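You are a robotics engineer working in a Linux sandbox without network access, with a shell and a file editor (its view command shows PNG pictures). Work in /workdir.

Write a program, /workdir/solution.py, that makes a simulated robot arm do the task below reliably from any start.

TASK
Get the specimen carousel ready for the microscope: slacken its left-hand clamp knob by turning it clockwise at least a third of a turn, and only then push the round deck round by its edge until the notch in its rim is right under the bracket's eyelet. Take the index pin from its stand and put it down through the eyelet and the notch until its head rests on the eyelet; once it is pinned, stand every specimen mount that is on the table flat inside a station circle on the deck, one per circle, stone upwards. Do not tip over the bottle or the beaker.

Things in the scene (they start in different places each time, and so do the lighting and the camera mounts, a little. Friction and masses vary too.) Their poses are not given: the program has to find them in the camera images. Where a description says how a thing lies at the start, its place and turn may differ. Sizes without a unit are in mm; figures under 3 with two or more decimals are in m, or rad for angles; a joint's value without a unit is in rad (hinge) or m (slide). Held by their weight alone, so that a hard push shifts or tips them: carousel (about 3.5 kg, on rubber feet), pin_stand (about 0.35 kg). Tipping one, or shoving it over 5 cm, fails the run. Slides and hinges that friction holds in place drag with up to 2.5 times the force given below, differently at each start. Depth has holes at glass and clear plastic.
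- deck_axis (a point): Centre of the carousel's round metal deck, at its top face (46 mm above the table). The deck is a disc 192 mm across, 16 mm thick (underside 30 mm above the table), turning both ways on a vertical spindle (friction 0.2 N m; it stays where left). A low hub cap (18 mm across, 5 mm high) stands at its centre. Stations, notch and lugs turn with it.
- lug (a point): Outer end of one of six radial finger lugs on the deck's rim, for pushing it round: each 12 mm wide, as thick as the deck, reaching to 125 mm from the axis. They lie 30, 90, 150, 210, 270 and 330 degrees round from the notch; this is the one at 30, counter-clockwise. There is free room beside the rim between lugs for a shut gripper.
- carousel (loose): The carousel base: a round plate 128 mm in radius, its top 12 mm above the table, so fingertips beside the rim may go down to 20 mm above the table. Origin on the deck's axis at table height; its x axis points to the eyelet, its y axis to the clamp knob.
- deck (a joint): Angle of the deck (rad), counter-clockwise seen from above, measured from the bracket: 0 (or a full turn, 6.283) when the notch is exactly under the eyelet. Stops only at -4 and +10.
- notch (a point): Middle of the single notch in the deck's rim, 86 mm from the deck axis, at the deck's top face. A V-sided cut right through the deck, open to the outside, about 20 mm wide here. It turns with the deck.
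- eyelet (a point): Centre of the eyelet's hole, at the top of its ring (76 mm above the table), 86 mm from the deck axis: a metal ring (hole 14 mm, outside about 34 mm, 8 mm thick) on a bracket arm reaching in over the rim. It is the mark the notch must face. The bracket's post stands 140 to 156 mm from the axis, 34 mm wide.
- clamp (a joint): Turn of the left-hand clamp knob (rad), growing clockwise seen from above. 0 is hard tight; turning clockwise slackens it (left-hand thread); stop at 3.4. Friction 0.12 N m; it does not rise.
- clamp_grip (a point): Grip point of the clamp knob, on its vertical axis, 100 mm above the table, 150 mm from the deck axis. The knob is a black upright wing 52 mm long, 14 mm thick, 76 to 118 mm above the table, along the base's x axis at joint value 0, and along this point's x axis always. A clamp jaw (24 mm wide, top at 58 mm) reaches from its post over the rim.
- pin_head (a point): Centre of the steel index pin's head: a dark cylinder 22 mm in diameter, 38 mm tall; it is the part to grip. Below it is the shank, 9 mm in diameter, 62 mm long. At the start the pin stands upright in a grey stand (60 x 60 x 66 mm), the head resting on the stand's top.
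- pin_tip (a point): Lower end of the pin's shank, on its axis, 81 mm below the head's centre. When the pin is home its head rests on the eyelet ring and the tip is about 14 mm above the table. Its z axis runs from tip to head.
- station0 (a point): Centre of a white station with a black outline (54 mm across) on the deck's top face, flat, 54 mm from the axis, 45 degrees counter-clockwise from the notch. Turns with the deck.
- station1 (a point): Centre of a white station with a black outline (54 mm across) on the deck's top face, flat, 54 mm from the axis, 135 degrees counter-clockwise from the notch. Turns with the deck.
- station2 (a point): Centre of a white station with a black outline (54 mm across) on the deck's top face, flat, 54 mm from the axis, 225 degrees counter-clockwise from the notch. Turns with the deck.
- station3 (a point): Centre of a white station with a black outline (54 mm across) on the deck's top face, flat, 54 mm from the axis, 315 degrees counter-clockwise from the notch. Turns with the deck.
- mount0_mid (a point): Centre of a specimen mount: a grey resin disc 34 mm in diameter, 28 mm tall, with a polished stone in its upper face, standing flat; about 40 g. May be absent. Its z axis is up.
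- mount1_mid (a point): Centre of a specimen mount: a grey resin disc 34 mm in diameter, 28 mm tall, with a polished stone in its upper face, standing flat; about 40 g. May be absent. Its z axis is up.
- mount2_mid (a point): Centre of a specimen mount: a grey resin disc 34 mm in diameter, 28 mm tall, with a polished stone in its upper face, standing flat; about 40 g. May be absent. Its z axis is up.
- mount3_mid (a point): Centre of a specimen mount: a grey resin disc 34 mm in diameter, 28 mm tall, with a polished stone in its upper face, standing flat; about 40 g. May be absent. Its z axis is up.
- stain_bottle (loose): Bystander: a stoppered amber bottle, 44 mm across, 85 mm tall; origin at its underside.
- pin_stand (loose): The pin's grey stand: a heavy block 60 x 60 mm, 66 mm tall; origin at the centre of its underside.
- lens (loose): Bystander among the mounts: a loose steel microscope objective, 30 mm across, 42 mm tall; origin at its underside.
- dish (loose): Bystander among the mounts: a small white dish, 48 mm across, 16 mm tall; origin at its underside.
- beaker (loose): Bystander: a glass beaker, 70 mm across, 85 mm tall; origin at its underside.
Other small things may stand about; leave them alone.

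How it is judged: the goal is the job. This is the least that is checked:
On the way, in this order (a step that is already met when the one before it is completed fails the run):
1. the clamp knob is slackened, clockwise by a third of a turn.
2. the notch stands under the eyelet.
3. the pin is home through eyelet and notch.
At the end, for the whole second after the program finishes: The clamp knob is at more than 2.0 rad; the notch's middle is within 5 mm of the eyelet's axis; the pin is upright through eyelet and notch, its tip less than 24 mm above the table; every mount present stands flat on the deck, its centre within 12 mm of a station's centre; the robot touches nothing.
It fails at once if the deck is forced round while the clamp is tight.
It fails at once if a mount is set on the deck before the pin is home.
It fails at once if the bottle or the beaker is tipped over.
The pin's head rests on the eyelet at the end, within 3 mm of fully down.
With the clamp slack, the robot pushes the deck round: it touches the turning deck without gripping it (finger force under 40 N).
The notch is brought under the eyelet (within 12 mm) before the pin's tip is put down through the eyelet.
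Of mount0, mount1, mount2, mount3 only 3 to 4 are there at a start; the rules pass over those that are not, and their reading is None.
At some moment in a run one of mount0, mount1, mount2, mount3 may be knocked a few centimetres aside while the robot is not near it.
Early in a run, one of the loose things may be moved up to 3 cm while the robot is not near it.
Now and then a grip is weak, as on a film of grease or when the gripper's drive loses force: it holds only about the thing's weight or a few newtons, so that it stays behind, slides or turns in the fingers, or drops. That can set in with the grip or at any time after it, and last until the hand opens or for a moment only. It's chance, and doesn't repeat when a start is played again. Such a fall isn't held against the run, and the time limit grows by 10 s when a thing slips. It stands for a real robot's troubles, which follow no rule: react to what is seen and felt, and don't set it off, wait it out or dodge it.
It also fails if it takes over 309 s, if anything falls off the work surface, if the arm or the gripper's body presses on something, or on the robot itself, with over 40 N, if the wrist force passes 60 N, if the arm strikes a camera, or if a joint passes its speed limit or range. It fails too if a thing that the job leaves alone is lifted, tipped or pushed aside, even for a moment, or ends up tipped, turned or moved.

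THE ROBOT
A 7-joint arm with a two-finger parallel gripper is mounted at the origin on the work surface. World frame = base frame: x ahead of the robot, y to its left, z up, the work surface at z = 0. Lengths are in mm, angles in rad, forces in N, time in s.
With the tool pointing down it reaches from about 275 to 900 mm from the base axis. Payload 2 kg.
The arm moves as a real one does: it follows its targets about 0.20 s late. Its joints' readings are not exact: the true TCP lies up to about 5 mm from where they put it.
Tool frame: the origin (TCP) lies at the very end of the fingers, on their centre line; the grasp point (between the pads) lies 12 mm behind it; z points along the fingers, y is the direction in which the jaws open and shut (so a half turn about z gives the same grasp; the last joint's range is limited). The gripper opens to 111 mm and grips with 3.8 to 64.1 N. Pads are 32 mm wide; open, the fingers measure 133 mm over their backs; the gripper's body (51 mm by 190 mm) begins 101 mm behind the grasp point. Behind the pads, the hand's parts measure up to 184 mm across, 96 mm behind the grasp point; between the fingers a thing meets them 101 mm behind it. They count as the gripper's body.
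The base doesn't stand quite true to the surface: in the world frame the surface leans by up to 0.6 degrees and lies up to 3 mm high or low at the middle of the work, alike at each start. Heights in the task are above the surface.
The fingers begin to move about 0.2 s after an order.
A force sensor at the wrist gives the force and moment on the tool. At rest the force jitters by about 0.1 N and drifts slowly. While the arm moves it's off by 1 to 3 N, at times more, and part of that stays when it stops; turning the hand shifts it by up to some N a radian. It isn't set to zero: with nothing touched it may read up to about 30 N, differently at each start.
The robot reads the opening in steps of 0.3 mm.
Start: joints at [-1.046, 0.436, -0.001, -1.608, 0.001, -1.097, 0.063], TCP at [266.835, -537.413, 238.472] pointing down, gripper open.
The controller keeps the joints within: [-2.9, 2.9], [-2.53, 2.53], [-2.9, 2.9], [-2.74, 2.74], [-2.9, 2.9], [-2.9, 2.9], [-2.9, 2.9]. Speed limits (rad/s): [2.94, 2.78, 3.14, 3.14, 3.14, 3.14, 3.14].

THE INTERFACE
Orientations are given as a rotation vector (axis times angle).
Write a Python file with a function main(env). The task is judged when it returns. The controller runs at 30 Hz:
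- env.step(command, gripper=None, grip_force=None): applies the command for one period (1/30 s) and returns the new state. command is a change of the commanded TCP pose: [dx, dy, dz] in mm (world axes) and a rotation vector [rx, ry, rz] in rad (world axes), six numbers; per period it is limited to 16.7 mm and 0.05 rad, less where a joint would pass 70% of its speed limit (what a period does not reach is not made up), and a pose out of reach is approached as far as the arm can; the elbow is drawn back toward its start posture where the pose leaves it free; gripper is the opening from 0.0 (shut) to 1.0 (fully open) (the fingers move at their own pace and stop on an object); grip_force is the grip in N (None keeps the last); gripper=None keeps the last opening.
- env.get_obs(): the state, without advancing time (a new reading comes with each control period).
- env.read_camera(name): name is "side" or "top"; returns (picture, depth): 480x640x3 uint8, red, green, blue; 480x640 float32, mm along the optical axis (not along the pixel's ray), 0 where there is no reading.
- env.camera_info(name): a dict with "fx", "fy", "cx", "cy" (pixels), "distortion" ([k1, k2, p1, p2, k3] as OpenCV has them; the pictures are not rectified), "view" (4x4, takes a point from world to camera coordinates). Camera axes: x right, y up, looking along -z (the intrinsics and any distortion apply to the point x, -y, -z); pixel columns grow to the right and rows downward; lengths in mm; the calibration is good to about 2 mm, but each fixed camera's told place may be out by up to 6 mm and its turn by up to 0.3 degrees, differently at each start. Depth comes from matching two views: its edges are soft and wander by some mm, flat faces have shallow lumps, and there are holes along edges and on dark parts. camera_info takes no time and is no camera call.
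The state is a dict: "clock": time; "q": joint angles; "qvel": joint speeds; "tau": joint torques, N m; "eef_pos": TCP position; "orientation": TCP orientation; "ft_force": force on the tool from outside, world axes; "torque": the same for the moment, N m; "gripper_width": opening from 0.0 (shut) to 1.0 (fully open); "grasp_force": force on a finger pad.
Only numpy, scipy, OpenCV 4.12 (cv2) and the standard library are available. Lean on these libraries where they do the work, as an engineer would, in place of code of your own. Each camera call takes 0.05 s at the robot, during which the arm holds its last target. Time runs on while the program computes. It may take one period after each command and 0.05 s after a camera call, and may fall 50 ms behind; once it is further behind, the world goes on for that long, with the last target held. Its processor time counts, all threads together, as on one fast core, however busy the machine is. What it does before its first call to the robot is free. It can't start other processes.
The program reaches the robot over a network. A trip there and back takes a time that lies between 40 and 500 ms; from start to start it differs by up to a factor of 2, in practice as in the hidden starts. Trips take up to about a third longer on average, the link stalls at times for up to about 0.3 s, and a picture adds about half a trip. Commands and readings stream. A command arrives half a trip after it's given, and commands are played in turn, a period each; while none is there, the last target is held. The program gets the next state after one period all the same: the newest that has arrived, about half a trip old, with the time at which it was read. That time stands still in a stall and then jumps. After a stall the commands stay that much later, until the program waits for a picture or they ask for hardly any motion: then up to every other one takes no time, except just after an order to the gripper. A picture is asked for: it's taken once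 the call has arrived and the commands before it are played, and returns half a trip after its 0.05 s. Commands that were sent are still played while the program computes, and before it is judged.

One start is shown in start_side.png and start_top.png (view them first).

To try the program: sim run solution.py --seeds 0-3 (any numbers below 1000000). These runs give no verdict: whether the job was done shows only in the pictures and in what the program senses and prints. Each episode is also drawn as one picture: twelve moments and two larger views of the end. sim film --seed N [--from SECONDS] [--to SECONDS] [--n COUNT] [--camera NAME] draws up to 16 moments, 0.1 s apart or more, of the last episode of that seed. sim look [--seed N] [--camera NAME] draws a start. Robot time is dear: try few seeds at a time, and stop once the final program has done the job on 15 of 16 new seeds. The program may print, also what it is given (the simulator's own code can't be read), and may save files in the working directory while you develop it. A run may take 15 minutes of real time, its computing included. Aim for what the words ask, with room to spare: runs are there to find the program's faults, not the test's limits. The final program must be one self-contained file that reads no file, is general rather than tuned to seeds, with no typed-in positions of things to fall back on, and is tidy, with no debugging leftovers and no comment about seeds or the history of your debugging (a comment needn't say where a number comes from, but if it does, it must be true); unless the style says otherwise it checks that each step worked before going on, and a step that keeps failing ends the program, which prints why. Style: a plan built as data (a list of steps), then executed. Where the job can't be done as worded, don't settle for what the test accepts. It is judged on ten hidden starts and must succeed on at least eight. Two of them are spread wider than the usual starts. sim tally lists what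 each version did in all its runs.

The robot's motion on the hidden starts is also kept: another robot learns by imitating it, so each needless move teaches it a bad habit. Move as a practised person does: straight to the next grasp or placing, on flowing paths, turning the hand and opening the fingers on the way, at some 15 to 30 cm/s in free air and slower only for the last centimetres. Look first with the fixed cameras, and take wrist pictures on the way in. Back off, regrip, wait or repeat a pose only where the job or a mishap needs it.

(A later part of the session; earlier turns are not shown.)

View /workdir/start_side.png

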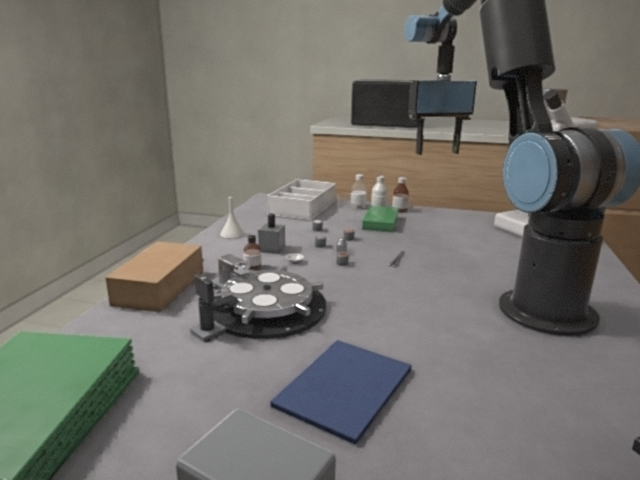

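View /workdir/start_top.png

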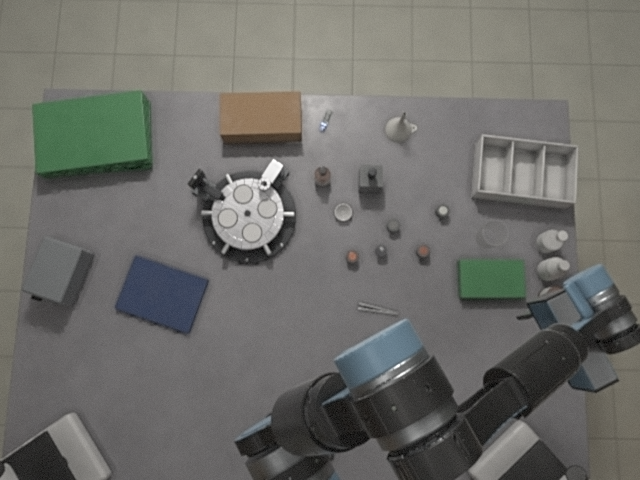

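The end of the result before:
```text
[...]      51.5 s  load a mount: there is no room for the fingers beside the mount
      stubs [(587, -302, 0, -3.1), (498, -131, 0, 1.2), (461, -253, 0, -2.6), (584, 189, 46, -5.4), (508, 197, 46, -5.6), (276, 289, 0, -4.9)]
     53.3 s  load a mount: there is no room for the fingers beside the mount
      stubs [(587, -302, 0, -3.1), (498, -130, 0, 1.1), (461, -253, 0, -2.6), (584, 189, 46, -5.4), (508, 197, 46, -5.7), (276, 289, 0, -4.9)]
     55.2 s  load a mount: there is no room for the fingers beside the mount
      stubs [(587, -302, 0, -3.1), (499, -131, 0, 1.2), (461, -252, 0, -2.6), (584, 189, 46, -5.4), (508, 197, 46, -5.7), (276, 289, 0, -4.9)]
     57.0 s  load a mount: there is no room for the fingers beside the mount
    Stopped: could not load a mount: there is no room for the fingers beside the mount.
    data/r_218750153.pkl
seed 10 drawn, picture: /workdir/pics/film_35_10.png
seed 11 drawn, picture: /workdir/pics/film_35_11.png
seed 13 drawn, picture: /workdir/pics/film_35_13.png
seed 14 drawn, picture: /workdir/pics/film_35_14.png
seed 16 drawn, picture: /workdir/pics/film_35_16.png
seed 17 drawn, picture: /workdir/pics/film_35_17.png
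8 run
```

```bash
cd /workdir && wc -l solution.py && sed -n 1,760p solution.py
```

```bash
cd /workdir && cat dev.py rp.py zoom.py pp.py lib0.py; ls data; sim tally
```

```text
1514 solution.py
"""Prepare the specimen carousel: slacken the clamp, index the deck, pin it, load the mounts.

All planning is done in the table frame: z = 0 on the work surface, x and y as the top camera
sees them.  Turning the clamp knob draws the compliant arm onto the knob's axis, which ties that
frame to the arm's own readings.  A hand pose is [x, y, z, yaw, tilt], the tilt being about the
axis along which the jaws move.  Lengths are in mm, angles in rad, forces in N.
"""
from collections import Counter, namedtuple

import cv2
import numpy as np
from scipy import ndimage
from scipy.spatial import cKDTree
from scipy.spatial.transform import Rotation

# The things
DECK_R, DECK_Z, BASE_R, BASE_Z = 96.0, 46.0, 128.0, 12.0
STATION_R, STATION_ANGLES = 54.0, np.radians([45, 135, 225, 315])
LUG_HALF, LUG_ANGLES = 6.0, np.radians(np.arange(30, 360, 60))
EYELET_R, EYELET_Z = 86.0, 76.0
KNOB_R, KNOB_TOP, WING_HALF, WING_THICK = 150.0, 118.0, 26.0, 14.0
HEAD_D, HEAD_H, SHANK_D, SHANK_L, STAND_H = 22.0, 38.0, 9.0, 62.0, 66.0
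MOUNT_D, MOUNT_H, LENS_D, LENS_H = 34.0, 28.0, 30.0, 42.0
GLASS_H = 90.0

# The robot
RATE = 30.0
JAW_SPAN, PAD_HALF, FINGER_THICK = 111.0, 16.0, 11.0
BODY_HALF, BODY_ABOVE_TCP = (26.0, 95.0), 108.0
WRIST_RANGE = 2.75

# How the job is done
FAST, ACCEL, CORNERING, MM_PER_RAD = 280.0, 800.0, 1600.0, 205.0
HEADROOM = 14.0
KNOB_TURN = 2.45
KNOB_GRIP_Z, PUSH_Z, MOUNT_GRIP_Z = 90.0, 31.0, 12.0
PIN_GRIP = 22.0                        # fingertips above the underside of the pin's head
PIN_FORCE, MOUNT_FORCE = 15.0, 10.0
FEELING_FORCE, PIVOT_FORCE = 7.0, 3.8  # grips in which the pin can slide, and swing
TUMBLE_TILT = np.radians(35)           # the hand leans this far each way to tip a mount over
RUN_UP = 0.07                          # the fingers come down this far round behind a lug
FREE_ARC = np.radians([115, 338])      # where shut fingers pass between clamp and bracket
NOTCH_TOLERANCE = 2.6 / EYELET_R
SEAT_TOLERANCE = 8.0
OWN_RADIUS, SOFT_RADIUS = 24.0, 32.0   # what belongs to a gripped thing: in truth, and in the depth
KNOCK_RANGE = 130.0                    # a mount this near may be knocked under the fingers
# Where to try the pin, along and across the pads, if its tip keeps landing on the eyelet.
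SEARCH = [(0, 0), (0, 3), (0, -3), (0, 5.5), (0, -5.5), (3, 1.5), (-3, 1.5), (3, -1.5), (-3, -1.5)]

UP = np.array([0.0, 0.0, 1.0])


class StepFailed(Exception):
    """A step did not work; it may be tried again."""


class Stuck(Exception):
    """A step did not work, and trying again would do harm."""


# ---------------------------------------------------------------- geometry

def wrap(angle, period=2 * np.pi):
    return (angle + period / 2) % period - period / 2


def polar(radius, angle, z=0.0):
    radius, angle, z = np.broadcast_arrays(radius, angle, z)
    return np.stack([radius * np.cos(angle), radius * np.sin(angle), z * 1.0], -1)


def rot_z(angle):
    c, s = np.cos(angle), np.sin(angle)
    return np.array([[c, -s, 0], [s, c, 0], [0, 0, 1.0]])


def at(point, z):
    return np.array([point[0], point[1], z], float)


def pose(point, yaw, tilt=0.0):
    return np.r_[point[:3], yaw, tilt]


def apart(a, b):
    """Horizontal distance."""
    return np.linalg.norm(np.asarray(a)[..., :2] - np.asarray(b)[..., :2], axis=-1)


def bearing(point):
    return np.arctan2(point[..., 1], point[..., 0])


# An outline is (points, tangents); seen by the camera, its bright side is left of the tangents.

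def circle(centre, radius, n):
    out = polar(1.0, np.arange(n) * 2 * np.pi / n)
    return centre + radius * out, np.cross(UP, out)


def line(a, b, n):
    a, b = np.asarray(a, float), np.asarray(b, float)
    share = (np.arange(n)[:, None] + 0.5) / n
    return a + (b - a) * share, np.tile((b - a) / np.linalg.norm(b - a), (n, 1))


def dark(outline):
    return outline[0], -outline[1]


def join(*outlines):
    return np.vstack([o[0] for o in outlines]), np.vstack([o[1] for o in outlines])


def flanks(bottom, top, half_width, eye, n):
    """The two sides of an upright bright bar as seen from the eye."""
    left = np.cross(top - bottom, bottom - eye)
    left *= half_width / np.linalg.norm(left)
    return join(line(top + left, bottom + left, n), line(bottom - left, top - left, n))


def stations(centre, notch):
    return centre + polar(STATION_R, notch + STATION_ANGLES, DECK_Z)


# ---------------------------------------------------------------- cameras

class Camera:
    def __init__(self, info):
        self.focal = np.array([info["fx"], info["fy"]])
        self.middle = np.array([info["cx"], info["cy"]])
        self.distortion = np.asarray(info["distortion"], float)
        self.matrix = np.array([[info["fx"], 0, info["cx"]], [0, info["fy"], info["cy"]], [0, 0, 1]])
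        placement = np.linalg.inv(info["view"])
        self.axes, self.eye = placement[:3, :3] * [1, -1, -1], placement[:3, 3].copy()
        pixels = np.dstack(np.meshgrid(np.arange(640.0), np.arange(480.0))).reshape(-1, 1, 2)
        flat = cv2.undistortPoints(pixels, self.matrix, self.distortion).reshape(480, 640, 2)
        self.rays = np.dstack([flat, np.ones((480, 640))]).astype(np.float32)

    def project(self, points):
        """Pixel of each point.  Only radial distortion matters for these lenses."""
        local = (points - self.eye) @ self.axes
        flat = local[..., :2] / local[..., 2:]
        r2 = (flat * flat).sum(-1, keepdims=True)
        k1, k2, _, _, k3 = self.distortion
        return flat * (1 + r2 * (k1 + r2 * (k2 + r2 * k3))) * self.focal + self.middle

    def on_plane(self, rows, cols, z):
        rays = self.rays[rows, cols] @ self.axes.T
        return self.eye + rays * ((z - self.eye[2]) / rays[..., 2])[..., None]

    def cloud(self, depth):
        return (self.rays * depth[..., None]) @ self.axes.T.astype(np.float32) + self.eye.astype(np.float32)

    def level(self, depth):
        """Move the camera so that the table lies at z = 0; returns the table's slopes and height."""
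        points = self.cloud(depth)[::4, ::4][depth[::4, ::4] > 0].astype(float)
        points = points[(abs(points[:, 2]) < 30) & (apart(points, (0, 0)) < 950) & (points[:, 0] > 150)]
        design, z = np.c_[points[:, :2], np.ones(len(points))], points[:, 2]
        plane = np.array([0, 0, np.median(z)])
        for band in (14, 10, 8, 7, 7, 7):
            weight = np.clip(1 - ((design @ plane - z) / band) ** 2, 0, 1)
            plane = np.linalg.lstsq(design * weight[:, None], z * weight, rcond=None)[0]
        turn = Rotation.from_rotvec([-plane[1], plane[0], 0]).as_matrix()
        self.axes, self.eye = turn @ self.axes, turn @ (self.eye - plane[2] * UP)
        return plane


class View:
    """One picture with its depth."""

    def __init__(self, camera, rgb, depth):
        self.camera, self.rgb, self.depth = camera, rgb, depth
        self.tone = np.log(cv2.GaussianBlur(rgb.astype(np.float32), (0, 0), 0.6) + 20)
        self.grey = cv2.transform(self.tone, np.full((1, 3), 1 / 3))
        self.xyz = camera.cloud(depth)
        self.height = np.where(depth > 0, self.xyz[..., 2], np.nan).astype(np.float32)

    @staticmethod
    def sample(image, pixels, order=1):
        return ndimage.map_coordinates(image, [pixels[..., 1], pixels[..., 0]], order=order, mode="nearest")

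    def grey_at(self, points):
        return self.sample(self.grey, self.camera.project(points))

    def tone_at(self, points):
        pixels = self.camera.project(points)
        return np.stack([self.sample(self.tone[..., k], pixels) for k in range(3)], -1)

    def height_at(self, points):
        return self.sample(self.height, self.camera.project(points), 0)

    def beyond(self, points):
        """How far behind each point the camera sees a surface; NaN where it has no reading."""
        depth = self.sample(self.depth, self.camera.project(points), 0)
        return np.where(depth > 0, depth - (points - self.camera.eye) @ self.camera.axes[:, 2], np.nan)

    def fit(self, model, guess, spread, reaches=(3, 2, 1.5), signed=True, image=None):
        """Pull the outline model(parameters) onto the picture's edges, searching `reaches` pixels.

        Returns the parameters and the share of the outline that lies on an edge.
        """
        image = self.grey if image is None else image
        project = self.camera.project
        guess, spread = np.array(guess, float), np.array(spread, float)
        params = guess.copy()
        for reach in reaches:
            points, tangents = model(params)
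            pixels = project(points)
            along = project(points + tangents) - pixels
            normals = np.c_[along[:, 1], -along[:, 0]] / np.linalg.norm(along, axis=1)[:, None]
            steps = np.arange(-reach - 0.5, reach + 0.51, 0.25)
            profile = self.sample(image, pixels[:, None] + normals[:, None] * steps[:, None])
            slope, steps = profile[:, 4:] - profile[:, :-4], steps[2:-2]
            slope = ndimage.gaussian_filter1d(slope if signed else abs(slope), 1.5, axis=1, mode="nearest")
            peak = slope.argmax(1)
            inner = np.clip(peak, 1, len(steps) - 2)
            a, b, c = (slope[np.arange(len(peak)), inner + k] for k in (-1, 0, 1))
            miss = steps[inner] + 0.25 * np.clip(0.5 * (a - c) / np.minimum(a - 2 * b + c, -1e-9), -1, 1)
            trust = np.clip(b / 0.06, 0, 1) ** 2 * (peak == inner) * ~(self.beyond(points) < -35)
            jacobian = np.stack([100 * ((project(model(params + nudge)[0]) - pixels) * normals).sum(1)
                                 for nudge in np.diag(spread / 100)], 1)
            change = np.zeros(len(params))
            for share in (1, 0.5, 0.3, 0.25):
                weight = 4 * trust / (1 + ((miss - jacobian @ change) / max(share * reach, 0.35)) ** 2) ** 2
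                change = np.linalg.solve(jacobian.T @ (jacobian * weight[:, None]) + np.eye(len(params)),
                                         jacobian.T @ (weight * miss) + (guess - params) / spread)
            params = params + change * spread
        return params, np.mean((trust > 0.3) & (abs(miss - jacobian @ change) < 0.6))


# ---------------------------------------------------------------- finding things

class Carousel:
    """Deck axis, and the bearings from it of the eyelet (heading) and of the notch."""

    def __init__(self, centre, heading, notch):
        self.centre, self.heading, self.notch = centre, heading, notch

    @property
    def eyelet(self):
        return self.centre + polar(EYELET_R, self.heading, EYELET_Z)

    @property
    def knob(self):
        return self.centre + polar(KNOB_R, self.heading + np.pi / 2)

    @property
    def stations(self):
        return stations(self.centre, self.notch)

    @property
    def notch_error(self):
        return wrap(self.notch - self.heading)

    def is_fixture(self, place):
        """Whether a place lies on the bracket or on the clamp."""
        x, y, _ = (place - self.centre) @ rot_z(self.heading)
        return (x > EYELET_R - 18 and abs(y) < 20 and x < 170) or apart(place, self.knob) < 35


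def fit_deck(view, centre, notch, reaches=(4, 2, 1.5)):
    """Deck axis and turn from the four station circles."""
    def model(p):
        return join(*[circle(s, p[3], 28) for s in stations(at(p, 0), p[2])])
    params, quality = view.fit(model, [centre[0], centre[1], notch, 24], [10, 10, 0.1, 2], reaches)
    return at(params, 0), params[2], quality


def fit_heading(view, centre, heading):
    """Bearing of the eyelet from the sides of the bracket's arm and from its hole."""
    def placed(outline, angle):
        return outline[0] @ rot_z(angle).T + centre, outline[1] @ rot_z(angle).T

    def arm(p):
        return placed(join(line((105, -p[1], EYELET_Z), (152, -p[1], EYELET_Z), 16),
                           line((152, p[1], EYELET_Z), (105, p[1], EYELET_Z), 16)), p[0])

    def hole(p):
        return placed(dark(circle(np.array([EYELET_R, 0, EYELET_Z - 2]), p[1], 20)), p[0])

    heading = view.fit(arm, [heading, 17], [0.05, 1], signed=False)[0][0]
    (by_hole, _), quality = view.fit(hole, [heading, 5.5], [0.02, 1], (2, 1.5))
    return heading + 0.4 * (by_hole - heading) * (quality > 0.7)


def swept(read, centre, points, turns):
    """What read() gives at deck points turned about the centre, one row per turn."""
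    points = np.asarray(points, float)
    return read(centre + polar(apart(points, (0, 0)), turns[:, None] + bearing(points), points[:, 2]))


def find_deck(view):
    """The deck's axis and, to within a quarter turn, the notch's bearing."""
    camera = view.camera
    scale = camera.focal[0] / (camera.eye[2] - DECK_Z)
    span = np.arange(-int(125 * scale), int(125 * scale) + 1) / scale
    radius = np.hypot(*np.meshgrid(span, span))
    disc, moat = radius < DECK_R - 6, (radius > DECK_R + 8) & (radius < 125)
    deck_high = ((view.height > 30) & (view.height < 88)).astype(np.float32)
    match = cv2.filter2D(deck_high, -1, (disc / disc.sum() - moat / moat.sum()).astype(np.float32))
    angles = np.radians(np.arange(90.0))
    white, black = (join(*[circle(s, r, 20) for s in stations(np.zeros(3), 0)])[0] for r in (21, 26.5))
    for _ in range(4):
        row, col = np.unravel_index(match.argmax(), match.shape)
        cv2.circle(match, (int(col), int(row)), int(DECK_R * scale), 0, -1)
        centre = camera.on_plane(row, col, DECK_Z)
        centre = at(view.fit(lambda p: circle(at(p, DECK_Z), DECK_R, 90), centre[:2], [10, 10], (4, 2.5))[0], 0)
        contrast = swept(view.grey_at, centre, white, angles) - swept(view.grey_at, centre, black, angles)
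        turn = angles[np.clip(contrast, -0.15, 0.15).mean(1).argmax()]
        centre, turn, quality = fit_deck(view, centre, turn, (2, 1.5, 1.5))
        if quality > 0.45:
            return centre, turn
    raise StepFailed("the carousel is not in sight")


def find_carousel(view):
    centre, turn = find_deck(view)
    angles = np.radians(np.arange(360.0))

    def mean_height(points, low, high, turns=angles):
        heights = np.clip(swept(view.height_at, centre, points, turns), low, high)
        return np.nan_to_num(heights, nan=(low + high) / 2).mean(1)

    bracket = [(x, y, EYELET_Z) for x in range(80, 151, 10) for y in (-12, 0, 12)]
    wing = [(x, KNOB_R + y, KNOB_TOP) for x in (-15, -5, 5, 15) for y in (-3, 3)]
    score = mean_height(bracket, DECK_Z, EYELET_Z) + 0.5 * mean_height(wing, DECK_Z, 110)
    heading = fit_heading(view, centre, wrap(angles[ndimage.gaussian_filter1d(score, 3, mode="wrap").argmax()]))

    # The stations leave four places for the notch and the lugs two.  Of those it is the lower
    # and darker one, or the one under the clamp jaw or the bracket if the other shows no cut.
    turns = turn + np.arange(4) * np.pi / 2
    lugs = polar(np.array([[106.0], [112], [118]]), LUG_ANGLES, DECK_Z).reshape(-1, 3)
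    turns = turns[mean_height(lugs, 12, DECK_Z, turns).argmax()] + np.array([0, np.pi])
    cut = [(x, y, DECK_Z) for x in (84, 88, 92) for y in (-5, 0, 5)]
< truncated lines 337-464 >
...   if out > 112 and (whole < 150 or out < 160):
            candidates.append((place, BASE_Z if out < BASE_R else 0.0))
    for place in peaks(view, DECK_Z + 14, DECK_Z + 42, 9):
        if apart(place, carousel.centre) < 135:
            candidates.append((place, DECK_Z))
    stubs = []
    for place, floor in candidates:
        stub = measure_stub(view, place, floor)
        if stub and not carousel.is_fixture(stub.place) and all(apart(stub.place, s.place) > 22 for s in stubs):
            stubs.append(stub)
    return stubs


def has_gone(side, place):
    """Whether the side camera sees past where a mount should stand."""
    toward = polar(1.0, bearing(side.camera.eye - place))
    wall = np.array([place + MOUNT_D / 2 * toward + across * np.cross(toward, UP) + z * UP
                     for across in (-6, 0, 6) for z in (17, 21, 25)])
    beyond = side.beyond(wall)
    beyond = beyond[np.isfinite(beyond)]
    return len(beyond) > 3 and np.median(beyond) > 18


def find_obstacles(view):
    """Points (x, y, top height) of whatever stands on the table, glass and low pale things too."""
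    smooth = cv2.medianBlur(np.nan_to_num(view.height), 5)
    small = cv2.resize(view.rgb[..., 1], None, fx=0.25, fy=0.25, interpolation=cv2.INTER_AREA)
    pale = view.rgb[..., 1] > 1.22 * cv2.resize(cv2.medianBlur(small, 15), (640, 480))
    points = view.xyz[((smooth > 8) | pale) & (view.depth > 0)].astype(float)
    points[:, 2] = np.maximum(points[:, 2], 16)
    glass = np.nonzero(cv2.morphologyEx((view.depth == 0).astype(np.uint8), cv2.MORPH_OPEN, np.ones((4, 4))))
    points = np.vstack([points, view.camera.on_plane(*glass, GLASS_H / 2) + UP * GLASS_H / 2])
    return points[(apart(points, (0, 0)) < 1000) & (points[:, 0] > 150)]


def fingertip_error(side, hand, opening):
    """How much higher the fingertips are than the hand pose says; the jaws lie along the view."""
    eye, along = side.camera.eye, polar(1.0, hand[3])
    toward = polar(1.0, hand[3] + np.pi / 2)
    toward *= np.sign(toward @ (eye - hand[:3]))
    left = np.cross(toward, UP)
    back = hand[:3] + toward * (opening / 2 + FINGER_THICK)

    def sides(p):
        tip = back + p[0] * along
        return dark(flanks(tip + 10 * UP, tip + 45 * UP, p[1], eye, 12))
    (aside, half), side_quality = side.fit(sides, [0, PAD_HALF], [4, 1])

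    def corners(p):
        tip = back + aside * along + p[0] * UP
        return dark(join(line(tip + 14.5 * left, tip + 12 * left, 4), line(tip - 12 * left, tip - 14.5 * left, 4)))
    (higher,), quality = side.fit(corners, [0], [5], (4, 2, 1.5))
    print("  finger %.1f half %.1f higher %.1f q %.2f %.2f" % (aside, half, higher, side_quality, quality))
    if min(side_quality, quality) < 0.3:
        return None
    return np.clip(higher - np.clip(PAD_HALF - half, 0, 2), -9, 7)    # blur shrinks dark shapes


def sight_held_pin(side, hand):
    """The underside of the held pin's head and the pin's tilt, both in the plane of the pads."""
    along = polar(1.0, hand[3])

    def in_plane(u, z):
        return hand[:3] + np.asarray(u)[..., None] * along + np.asarray(z)[..., None] * UP

    # The head is a dark block that shows below the fingers, lighter on both sides and beneath.
    u, z = (grid.ravel()[:, None] for grid in np.meshgrid(np.arange(-28, 28.1, 0.7), np.arange(-46, -7.0)))

    def mean_grey(across, up):
        across, up = (grid.ravel() for grid in np.meshgrid(across, up))
        return side.grey_at(in_plane(u + across, z + up)).mean(1)
    head = mean_grey([-9, -5, 0, 5, 9], [0, 3])
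    contrast = [np.minimum(mean_grey(across, up) - head, 0.8) for across, up in (
        ([-14.5, -12.5], [0, 3]), ([12.5, 14.5], [0, 3]), ([-8, 8], [-6, -8]))]
    behind = np.mean(side.beyond(in_plane(u + [-4, 0, 4], z + 5)) > 60, axis=1)
    score = np.min(contrast, axis=0) + np.sum(contrast, axis=0) / 3 - behind
    if score.max() < 0.12:
        return None
    near_rim = bearing(side.camera.eye - hand[:3]) + np.radians([-55, -48, -41, 41, 48, 55])

    def outline(p):
        underside = in_plane(p[0], p[1])
        rim = underside + polar(p[2], near_rim), polar(1.0, near_rim + np.pi / 2)
        return dark(join(flanks(underside + UP, underside + 5 * UP, p[2], side.camera.eye, 6), rim))
    (u, z, _), _ = side.fit(outline, [u[score.argmax(), 0], z[score.argmax(), 0] - 2, HEAD_D / 2 - 1],
                            [2, 2.5, 0.7], (2, 1.5), image=np.exp(side.grey) / 100)

    # The shank is two parallel edges that the depth picture puts in front of the background.
    tilts, down = np.radians(np.arange(-52, 52.1, 0.5))[:, None], np.arange(12.0, 54, 2)

    def shank(across):
        return in_plane(u + down * np.sin(tilts) + across, z - down * np.cos(tilts))
    edges = [np.minimum(np.linalg.norm(side.tone_at(shank(at_edge - 2)) - side.tone_at(shank(at_edge + 2)), axis=-1), 0.2)
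             for at_edge in (-SHANK_D / 2, SHANK_D / 2)]
    in_front = 1 - np.mean(abs(side.beyond(shank(0))) > 50, axis=1)
    evidence = (np.minimum(*edges) + 0.02).mean(1) * in_front
    plumb = evidence[abs(tilts[:, 0]) < 0.02].max()
    tilt = tilts[evidence.argmax(), 0] if evidence.max() > 1.4 * plumb + 0.01 else 0.0
    print("  head u %.1f z %.1f score %.2f tilt %.1f best %.1f ev %.3f %.3f" % (u, z, score.max(), np.degrees(tilt), np.degrees(tilts[evidence.argmax(), 0]), evidence.max(), plumb))
    return in_plane(u, z), tilt


def find_lying_pin(view, before, carousel, stand):
    """The fallen pin among what is new since the view `before`: its head's middle and its shank's bearing."""
    grown = np.clip(np.nan_to_num(view.height - before.height), -20, 40)
    smooth = cv2.blur(grown, (5, 5)) * (cv2.blur(before.grey - view.grey, (7, 7)) > 0.15)
    brightness = np.exp(view.grey)
    shank_xs, head_xs, half = np.arange(26, 80, 8), (-14, -7, 0, 7, 14), HEAD_H / 2

    def best_fit(place, reach, step, turns):
        grid = np.arange(-reach, reach + 0.1, step)
        middles = place + np.stack(np.meshgrid(grid, grid, [0.0]), -1).reshape(-1, 1, 1, 3)

        def mean(image, xs, ys):
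            points = [(x, y, 0) for x in xs for y in ys]
            return swept(lambda p: view.sample(image, view.camera.project(p)), middles, points, turns).mean(-1)
        ground = np.median(view.sample(brightness, view.camera.project(circle(place, 40, 16)[0])))
        sides = [mean(brightness, head_xs, [13 * k]) - mean(brightness, head_xs, [8 * k]) for k in (1, -1)]
        end = (mean(brightness, [-half - 2], (-6, 0, 6)) - mean(brightness, [2 - half], (-6, 0, 6))
               + 0.5 * abs(mean(brightness, [half + 2], [0]) - mean(brightness, [half - 2], [0]))
               + 0.5 * abs(mean(brightness, [half + SHANK_L + 2], [0]) - mean(brightness, [half + SHANK_L - 2], [0])))
        core = mean(brightness, shank_xs, [0])
        shank = np.minimum(*[abs(core - mean(brightness, shank_xs, [7 * k])) for k in (1, -1)])
        head = ground - mean(brightness, head_xs, (-7, 7))
        score = (2 * np.minimum(*sides) + end + head + np.minimum(shank, 0.4 * ground)) / ground
        score += np.minimum(mean(grown, shank_xs, [0]), 8) / 15
        i, j = np.unravel_index(score.argmax(), score.shape)
        return score[i, j], middles[i, 0, 0], turns[j]

    fits = []
    for row, col in zip(*np.nonzero((smooth == cv2.dilate(smooth, np.ones((9, 9)))) & (smooth > 9) & (smooth < 32))):
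        floor = DECK_Z if before.height[row, col] > DECK_Z - 10 else 0.0
        place = view.camera.on_plane(row, col, floor + HEAD_D / 2)
        detour = apart(place, stand) + apart(place, carousel.eyelet) - apart(stand, carousel.eyelet)
        if detour < 400 and not (floor and apart(place, carousel.centre) > DECK_R):
            fits.append(best_fit(place, 12, 3, np.radians(np.arange(0, 360, 6.0))))
    if not fits:
        return None
    _, middle, turn = max(fits, key=lambda fit: fit[0])
    score, middle, turn = best_fit(middle, 4, 0.8, turn + np.radians(np.arange(-6, 6.1, 1.0)))
    print("  lying pin", [round(f[0], 2) for f in fits], score, middle, turn)
    return (middle, turn) if score > 0.8 else None


def warmth(view, points, carousel):
    """How much redder some points are than the white stations; bare resin is bluer than they."""
    rims = join(*[circle(s, 21.5, 12) for s in carousel.stations])[0]
    tone = np.median(view.tone_at(points).reshape(-1, 3), axis=0) - np.median(view.tone_at(rims), axis=0)
    return tone[0] - tone[2]


def stone_is_up(top, place, carousel):
    centre = place + MOUNT_H * UP
    face = np.vstack([circle(centre, r, 12)[0] for r in (3, 6, 9)])
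    brighter = np.median(top.grey_at(face)) - np.median(top.grey_at(circle(centre, 15.5, 12)[0]))
    return warmth(top, face, carousel) > -0.022 or brighter > 0.35


def stone_faces_camera(side, centre, normal, carousel):
    """Whether a lying mount's near face shows a stone: coloured, or lighter than the resin rim."""
    angles = np.arange(12)[:, None] * np.pi / 6
    ring = np.cos(angles) * np.cross(normal, UP) + np.sin(angles) * UP
    centres = centre + (np.array([0, 2, 4])[:, None, None] * ring).reshape(-1, 1, 3)
    lighter = np.median(side.grey_at(centres + 7 * ring), 1) - np.percentile(side.grey_at(centres + 14.5 * ring), 70, 1)
    print("  face", lighter.max(), warmth(side, centre + 6 * ring, carousel))
    return lighter.max() > 0.07 or warmth(side, centre + 6 * ring, carousel) > 0.1


# ---------------------------------------------------------------- the arm

def timed(path, limits):
    """Poses one period apart along a dense path, within speed limits and bounded accelerations."""
    keep = np.r_[True, abs(np.diff(path, axis=0)).max(1) > 1e-5]
    path, speed = path[keep], np.broadcast_to(limits, keep.shape)[keep].astype(float)
    if len(path) < 3:
        return path[-1:]
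    steps = np.diff(path, axis=0)
    length = np.maximum(np.linalg.norm(steps[:, :3], axis=1), MM_PER_RAD * np.hypot(steps[:, 3], 2 * steps[:, 4]))
    bend = np.linalg.norm(np.diff(steps[:, :3] / length[:, None], axis=0), axis=1) + 1e-9
    speed[1:-1] = np.minimum(speed[1:-1], np.maximum(np.sqrt(CORNERING * (length[1:] + length[:-1]) / 2 / bend), 60))
    speed[[0, -1]] = 0
    for i in range(1, len(speed)):
        speed[i] = min(speed[i], np.sqrt(speed[i - 1] ** 2 + 2 * ACCEL * length[i - 1]))
    for i in range(len(speed) - 2, -1, -1):
        speed[i] = min(speed[i], np.sqrt(speed[i + 1] ** 2 + 2 * ACCEL * length[i]))
    clock = np.r_[0, np.cumsum(2 * length / (speed[1:] + speed[:-1]))]
    ticks = np.linspace(0, clock[-1], int(np.ceil(clock[-1] * RATE)) + 1)[1:]
    return np.stack([np.interp(ticks, clock, column) for column in path.T], 1)


def straight(a, b):
    return np.linspace(a, b, 8 + int(np.linalg.norm(b[:3] - a[:3]) + 100 * abs(b[3:] - a[3:]).sum()))


def raised(hand, z):
    return np.r_[hand[:2], z, hand[3:]]


def wrist_fits(hands):
    """Whether the last joint stays in range; it takes up the yaw that the first does not."""
    hands = np.atleast_2d(hands)
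    return np.all(abs(bearing(hands) - hands[:, 3]) < WRIST_RANGE)


def nearest_yaw(place, yaw, near):
    """Of the yaws that give the same grasp, the one in the wrist's range that is nearest `near`."""
    return min((y for y in wrap(yaw) + np.pi * np.arange(-2, 3) if wrist_fits(pose(place, y))),
               key=lambda y: abs(y - near))


class Arm:
    def __init__(self, env):
        self.env = env
        self.state = env.get_obs()
        self.lean, self.offset = Rotation.identity(), np.zeros(3)
        self.sent_place = np.array(self.state["eef_pos"], float)
        self.sent_turn = Rotation.from_rotvec(self.state["orientation"])
        self.pose = pose(self.sent_place, self.state["q"][0] - self.state["q"][6])
        self.pose = self.measured
        self.order = {}

    def set_frame(self, lean, offset):
        """Say how the table frame lies in the arm's own coordinates."""
        self.lean, self.offset = lean, offset
        self.pose[:3] = lean.inv().apply(self.sent_place - offset)

    @property
    def measured(self):
        jaw_axis = (self.lean.inv() * Rotation.from_rotvec(self.state["orientation"])).as_matrix()[:, 1]
        yaw = self.pose[3] + wrap(bearing(jaw_axis) + np.pi / 2 - self.pose[3])
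        return pose(self.lean.inv().apply(self.state["eef_pos"] - self.offset), yaw, self.pose[4])

    @property
    def width(self):
        return self.state["gripper_width"] * JAW_SPAN

    @property
    def force(self):
        return np.array(self.state["ft_force"], float)

    def holds(self, width):
        return self.width > width - 7

    def open(self, width):
        """Order an opening; it goes out with the next command."""
        self.order = {"gripper": width / JAW_SPAN, "grip_force": 15.0}

    def send(self, target):
        place = self.lean.apply(target[:3]) + self.offset
        turn = self.lean * Rotation.from_euler("ZYX", [target[3], target[4], np.pi])
        command = np.r_[place - self.sent_place, (turn * self.sent_turn.inv()).as_rotvec()]
        self.state = self.env.step(command, **self.order)
        self.sent_place, self.sent_turn, self.pose, self.order = place, turn, np.array(target, float), {}

    def wait(self, until, timeout):
        for _ in range(int(timeout * RATE)):
            if until():
                return True
            self.send(self.pose)
        return until()

    def settle(self, within=1.5):
        """Wait for the hand to arrive.  What the controller dropped of a move is ordered again."""
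        def arrived(mm, rad):
            miss = self.measured - self.pose
            return np.linalg.norm(miss[:3]) < mm and abs(miss[3]) < rad
        if not self.wait(lambda: arrived(within, 0.03), 1.5) and not arrived(5, 0.04):
            goal = self.pose
            self.sent_place = np.array(self.state["eef_pos"], float)
            self.sent_turn = Rotation.from_rotvec(self.state["orientation"])
            self.pose = self.measured
            self.move(goal, 100.0)
            self.wait(lambda: arrived(within, 0.03), 1.5)

    def follow(self, path, limits=FAST, watch=None):
        """Run along a path.  Stops and returns False as soon as watch() is true."""
        for target in timed(path, limits):
            self.send(target)
            if watch and watch():
                return False
        return True

    def move(self, goal, speed=FAST):
        self.follow(straight(self.pose, goal), speed)

    def yield_to_contact(self):
        """Take back the part of a descent that the hand could not make."""
        goal = self.measured[2]
        while self.pose[2] < goal - 0.01:
            self.send(raised(self.pose, min(goal, self.pose[2] + 12)))

    def squeeze(self, force):
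        self.order = {"grip_force": force}

    def grip(self, force, meanwhile=None):
        """Shut the jaws until they stop; returns the opening."""
        self.order = {"gripper": 0.0, "grip_force": force}
        self.send(self.pose)
```

```text
import sys,pickle,time,traceback
sys.path.insert(0,'/workdir')
import numpy as np
import solution as S
class Rec:
    def __init__(s,env): s.e=env;s.log=[];s.pics=[];s.job=None
    def step(s,c,gripper=None,grip_force=None):
        o=s.e.step(c,gripper=gripper,grip_force=grip_force);s.log.append((np.array(c),gripper,grip_force,o));return o
    def get_obs(s): return s.e.get_obs()
    def camera_info(s,n): return s.e.camera_info(n)
    def read_camera(s,n):
        r=s.e.read_camera(n);j=s.job
        len(s.pics)<40 and s.pics.append((n,len(s.log),s.e.get_obs(),r,j.arm.pose.copy(),j.scene.carousel and dict(j.scene.carousel.__dict__)));return r
def main(env):
    r=Rec(env);info={n:env.camera_info(n) for n in('top','side')}
    init=S.Job.__init__
    def hook(self,e): r.job=self;init(self,e)
    S.Job.__init__=hook
    np.set_printoptions(precision=2,suppress=True,linewidth=200)
    try: S.main(r)
    except BaseException: print(traceback.format_exc())
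    tag='data/r_%d.pkl'%(time.time_ns()//1000000%10**9);print(tag)
    j=r.job
    pickle.dump(dict(log=r.log,pics=r.pics,info=info,cams={n:(c.axes,c.eye) for n,c in j.scene.cameras.items()},frame=(j.arm.lean,j.arm.offset)),open(tag,'wb'))
import pickle,numpy as np,solution as S
def replay(f):
    d=pickle.load(open(f,'rb'))
    class Env:
        i=0
        def get_obs(s): return d['pics'][max(s.i-1,0)][2]
        def camera_info(s,n): return d['info'][n]
        def read_camera(s,n): s.i+=1;return d['pics'][s.i-1][3]
    e=Env();j=S.Job(e);j.survey();j.arm.lean,j.arm.offset=d['frame']
    for k,p in enumerate(d['pics']):
        if k<2: continue
        j.arm.pose=p[4];j.scene.carousel=S.Carousel(**p[5]);yield d,k,p,j,j.scene.look(p[0])
import pickle,cv2,sys,numpy as np,solution as S
def crop(d,i,P,h,w,k,marks=(),gain=1.4):
    n,_,o,(im,dep),ps,c=d['pics'][i]
    cam=S.Camera(d['info'][n]);cam.axes,cam.eye=d['cams'][n]
    u,v=cam.project(np.array(P,float)).astype(int)
    x=cv2.resize(cv2.convertScaleAbs(im[v-h:v+h,u-w:u+w,::-1],alpha=gain),None,fx=k,fy=k,interpolation=cv2.INTER_CUBIC)
    for p in marks: cv2.circle(x,tuple(((cam.project(np.array(p,float))-[u-w,v-h]+.5)*k).astype(int).tolist()),2,(0,0,255),-1)
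    return x
import pickle,sys,cv2,numpy as np
d=pickle.load(open(sys.argv[1],'rb'))
idx=[int(x) for x in sys.argv[2:]] or range(len(d['pics']))
ims=[]
for i in idx:
    p=d['pics'][i];im=p[3][0][...,::-1];im=(im[100:400,130:530] if p[0]=='top' else im[110:410,90:490]).copy()
    cv2.putText(im,"%d %.1f"%(i,p[2]['clock']),(5,15),0,.5,(0,255,255));ims.append(im)
ims+= [ims[0]*0]*(-len(ims)%4)
cv2.imwrite('pics/b.png',np.vstack([np.hstack(ims[i:i+4]) for i in range(0,len(ims),4)]))
import pickle,glob,cv2,numpy as np
fs=sorted(glob.glob("data/cap_*.pkl"))
D=[pickle.load(open(f,'rb')) for f in fs]
def K(i): return np.array([[i['fx'],0,i['cx']],[0,i['fy'],i['cy']],[0,0,1]])
def cloud(i,dep):
    u,v=np.meshgrid(np.arange(640.),np.arange(480.))
    n=cv2.undistortPoints(np.dstack([u,v]).reshape(-1,1,2),K(i),i['distortion']).reshape(480,640,2)
    P=np.dstack([n[...,0]*dep,-n[...,1]*dep,-dep])
    T=np.linalg.inv(i['view'])
    return P@T[:3,:3].T+T[:3,3]
def proj(i,P):
    c=P@i['view'][:3,:3].T+i['view'][:3,3]
    x=c[...,0]/-c[...,2];y=c[...,1]/c[...,2]
    s=1+i['distortion'][0]*(x*x+y*y)
    return np.stack([i['fx']*x*s+i['cx'],i['fy']*y*s+i['cy']],-1)
R.pkl
cap_1799214837499600861.pkl
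cap_1799214838177037925.pkl
cap_1799214860176113517.pkl
cap_1799214860575235494.pkl
cap_1799214860648876586.pkl
cap_1799214861066471439.pkl
cap_1799214869050604066.pkl
cap_1799214869448599590.pkl
e1_1799215277392322062.pkl
e1_1799215278004025328.pkl
r_216364680.pkl
r_216369253.pkl
r_216371465.pkl
r_216596100.pkl
r_216936705.pkl
r_216978740.pkl
r_217012486.pkl
r_217650214.pkl
r_217729378.pkl
r_218288431.pkl
r_218509366.pkl
r_218594583.pkl
r_218606949.pkl
r_218618961.pkl
r_218636035.pkl
r_218645192.pkl
r_218730179.pkl
r_218750153.pkl
versions 1-1: 8 runs
version 2, exp1.py: 2 runs, on seeds 0-1; peak wrist force 14 N, highest fall 0 mm, largest shift of a thing to be left alone 0 mm
version 3, dev.py: 2 runs, on seeds 0-1; peak wrist force 33 N, highest fall 0 mm, largest shift of a thing to be left alone 1 mm
version 4, dev.py: 4 runs, on seeds 2-5; peak wrist force 61 N, highest fall 0 mm, largest shift of a thing to be left alone 2 mm
version 5, dev.py: 1 runs, on seeds 2; peak wrist force 30 N, highest fall 0 mm, largest shift of a thing to be left alone 0 mm
version 6, exp2.py: 1 runs, on seeds 1; peak wrist force 64 N, highest fall 0 mm, largest shift of a thing to be left alone 0 mm
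version 7, exp2.py: 1 runs, on seeds 1; peak wrist force 62 N, highest fall 0 mm, largest shift of a thing to be left alone 0 mm
version 8, drop1.py: 1 runs, on seeds 6; peak wrist force 33 N, highest fall 39 mm, largest shift of a thing to be left alone 1 mm
version 9, drop2.py: 3 runs, on seeds 7-8; peak wrist force 29 N, highest fall 100 mm, largest shift of a thing to be left alone 0 mm
version 10, drop1.py: 1 runs, on seeds 6; peak wrist force 18 N, highest fall 15 mm, largest shift of a thing to be left alone 1 mm
version 11, drop1.py: 2 runs, on seeds 6-7; peak wrist force 30 N, highest fall 50 mm, largest shift of a thing to be left alone 4 mm
version 12, drop1.py: 1 runs, on seeds 6; peak wrist force 25 N, highest fall 9 mm, largest shift of a thing to be left alone 1 mm
version 13, dev.py: 8 runs, on seeds 10-17; peak wrist force 29 N, highest fall 0 mm, largest shift of a thing to be left alone 3 mm
The program as it stands hasn't run.
```

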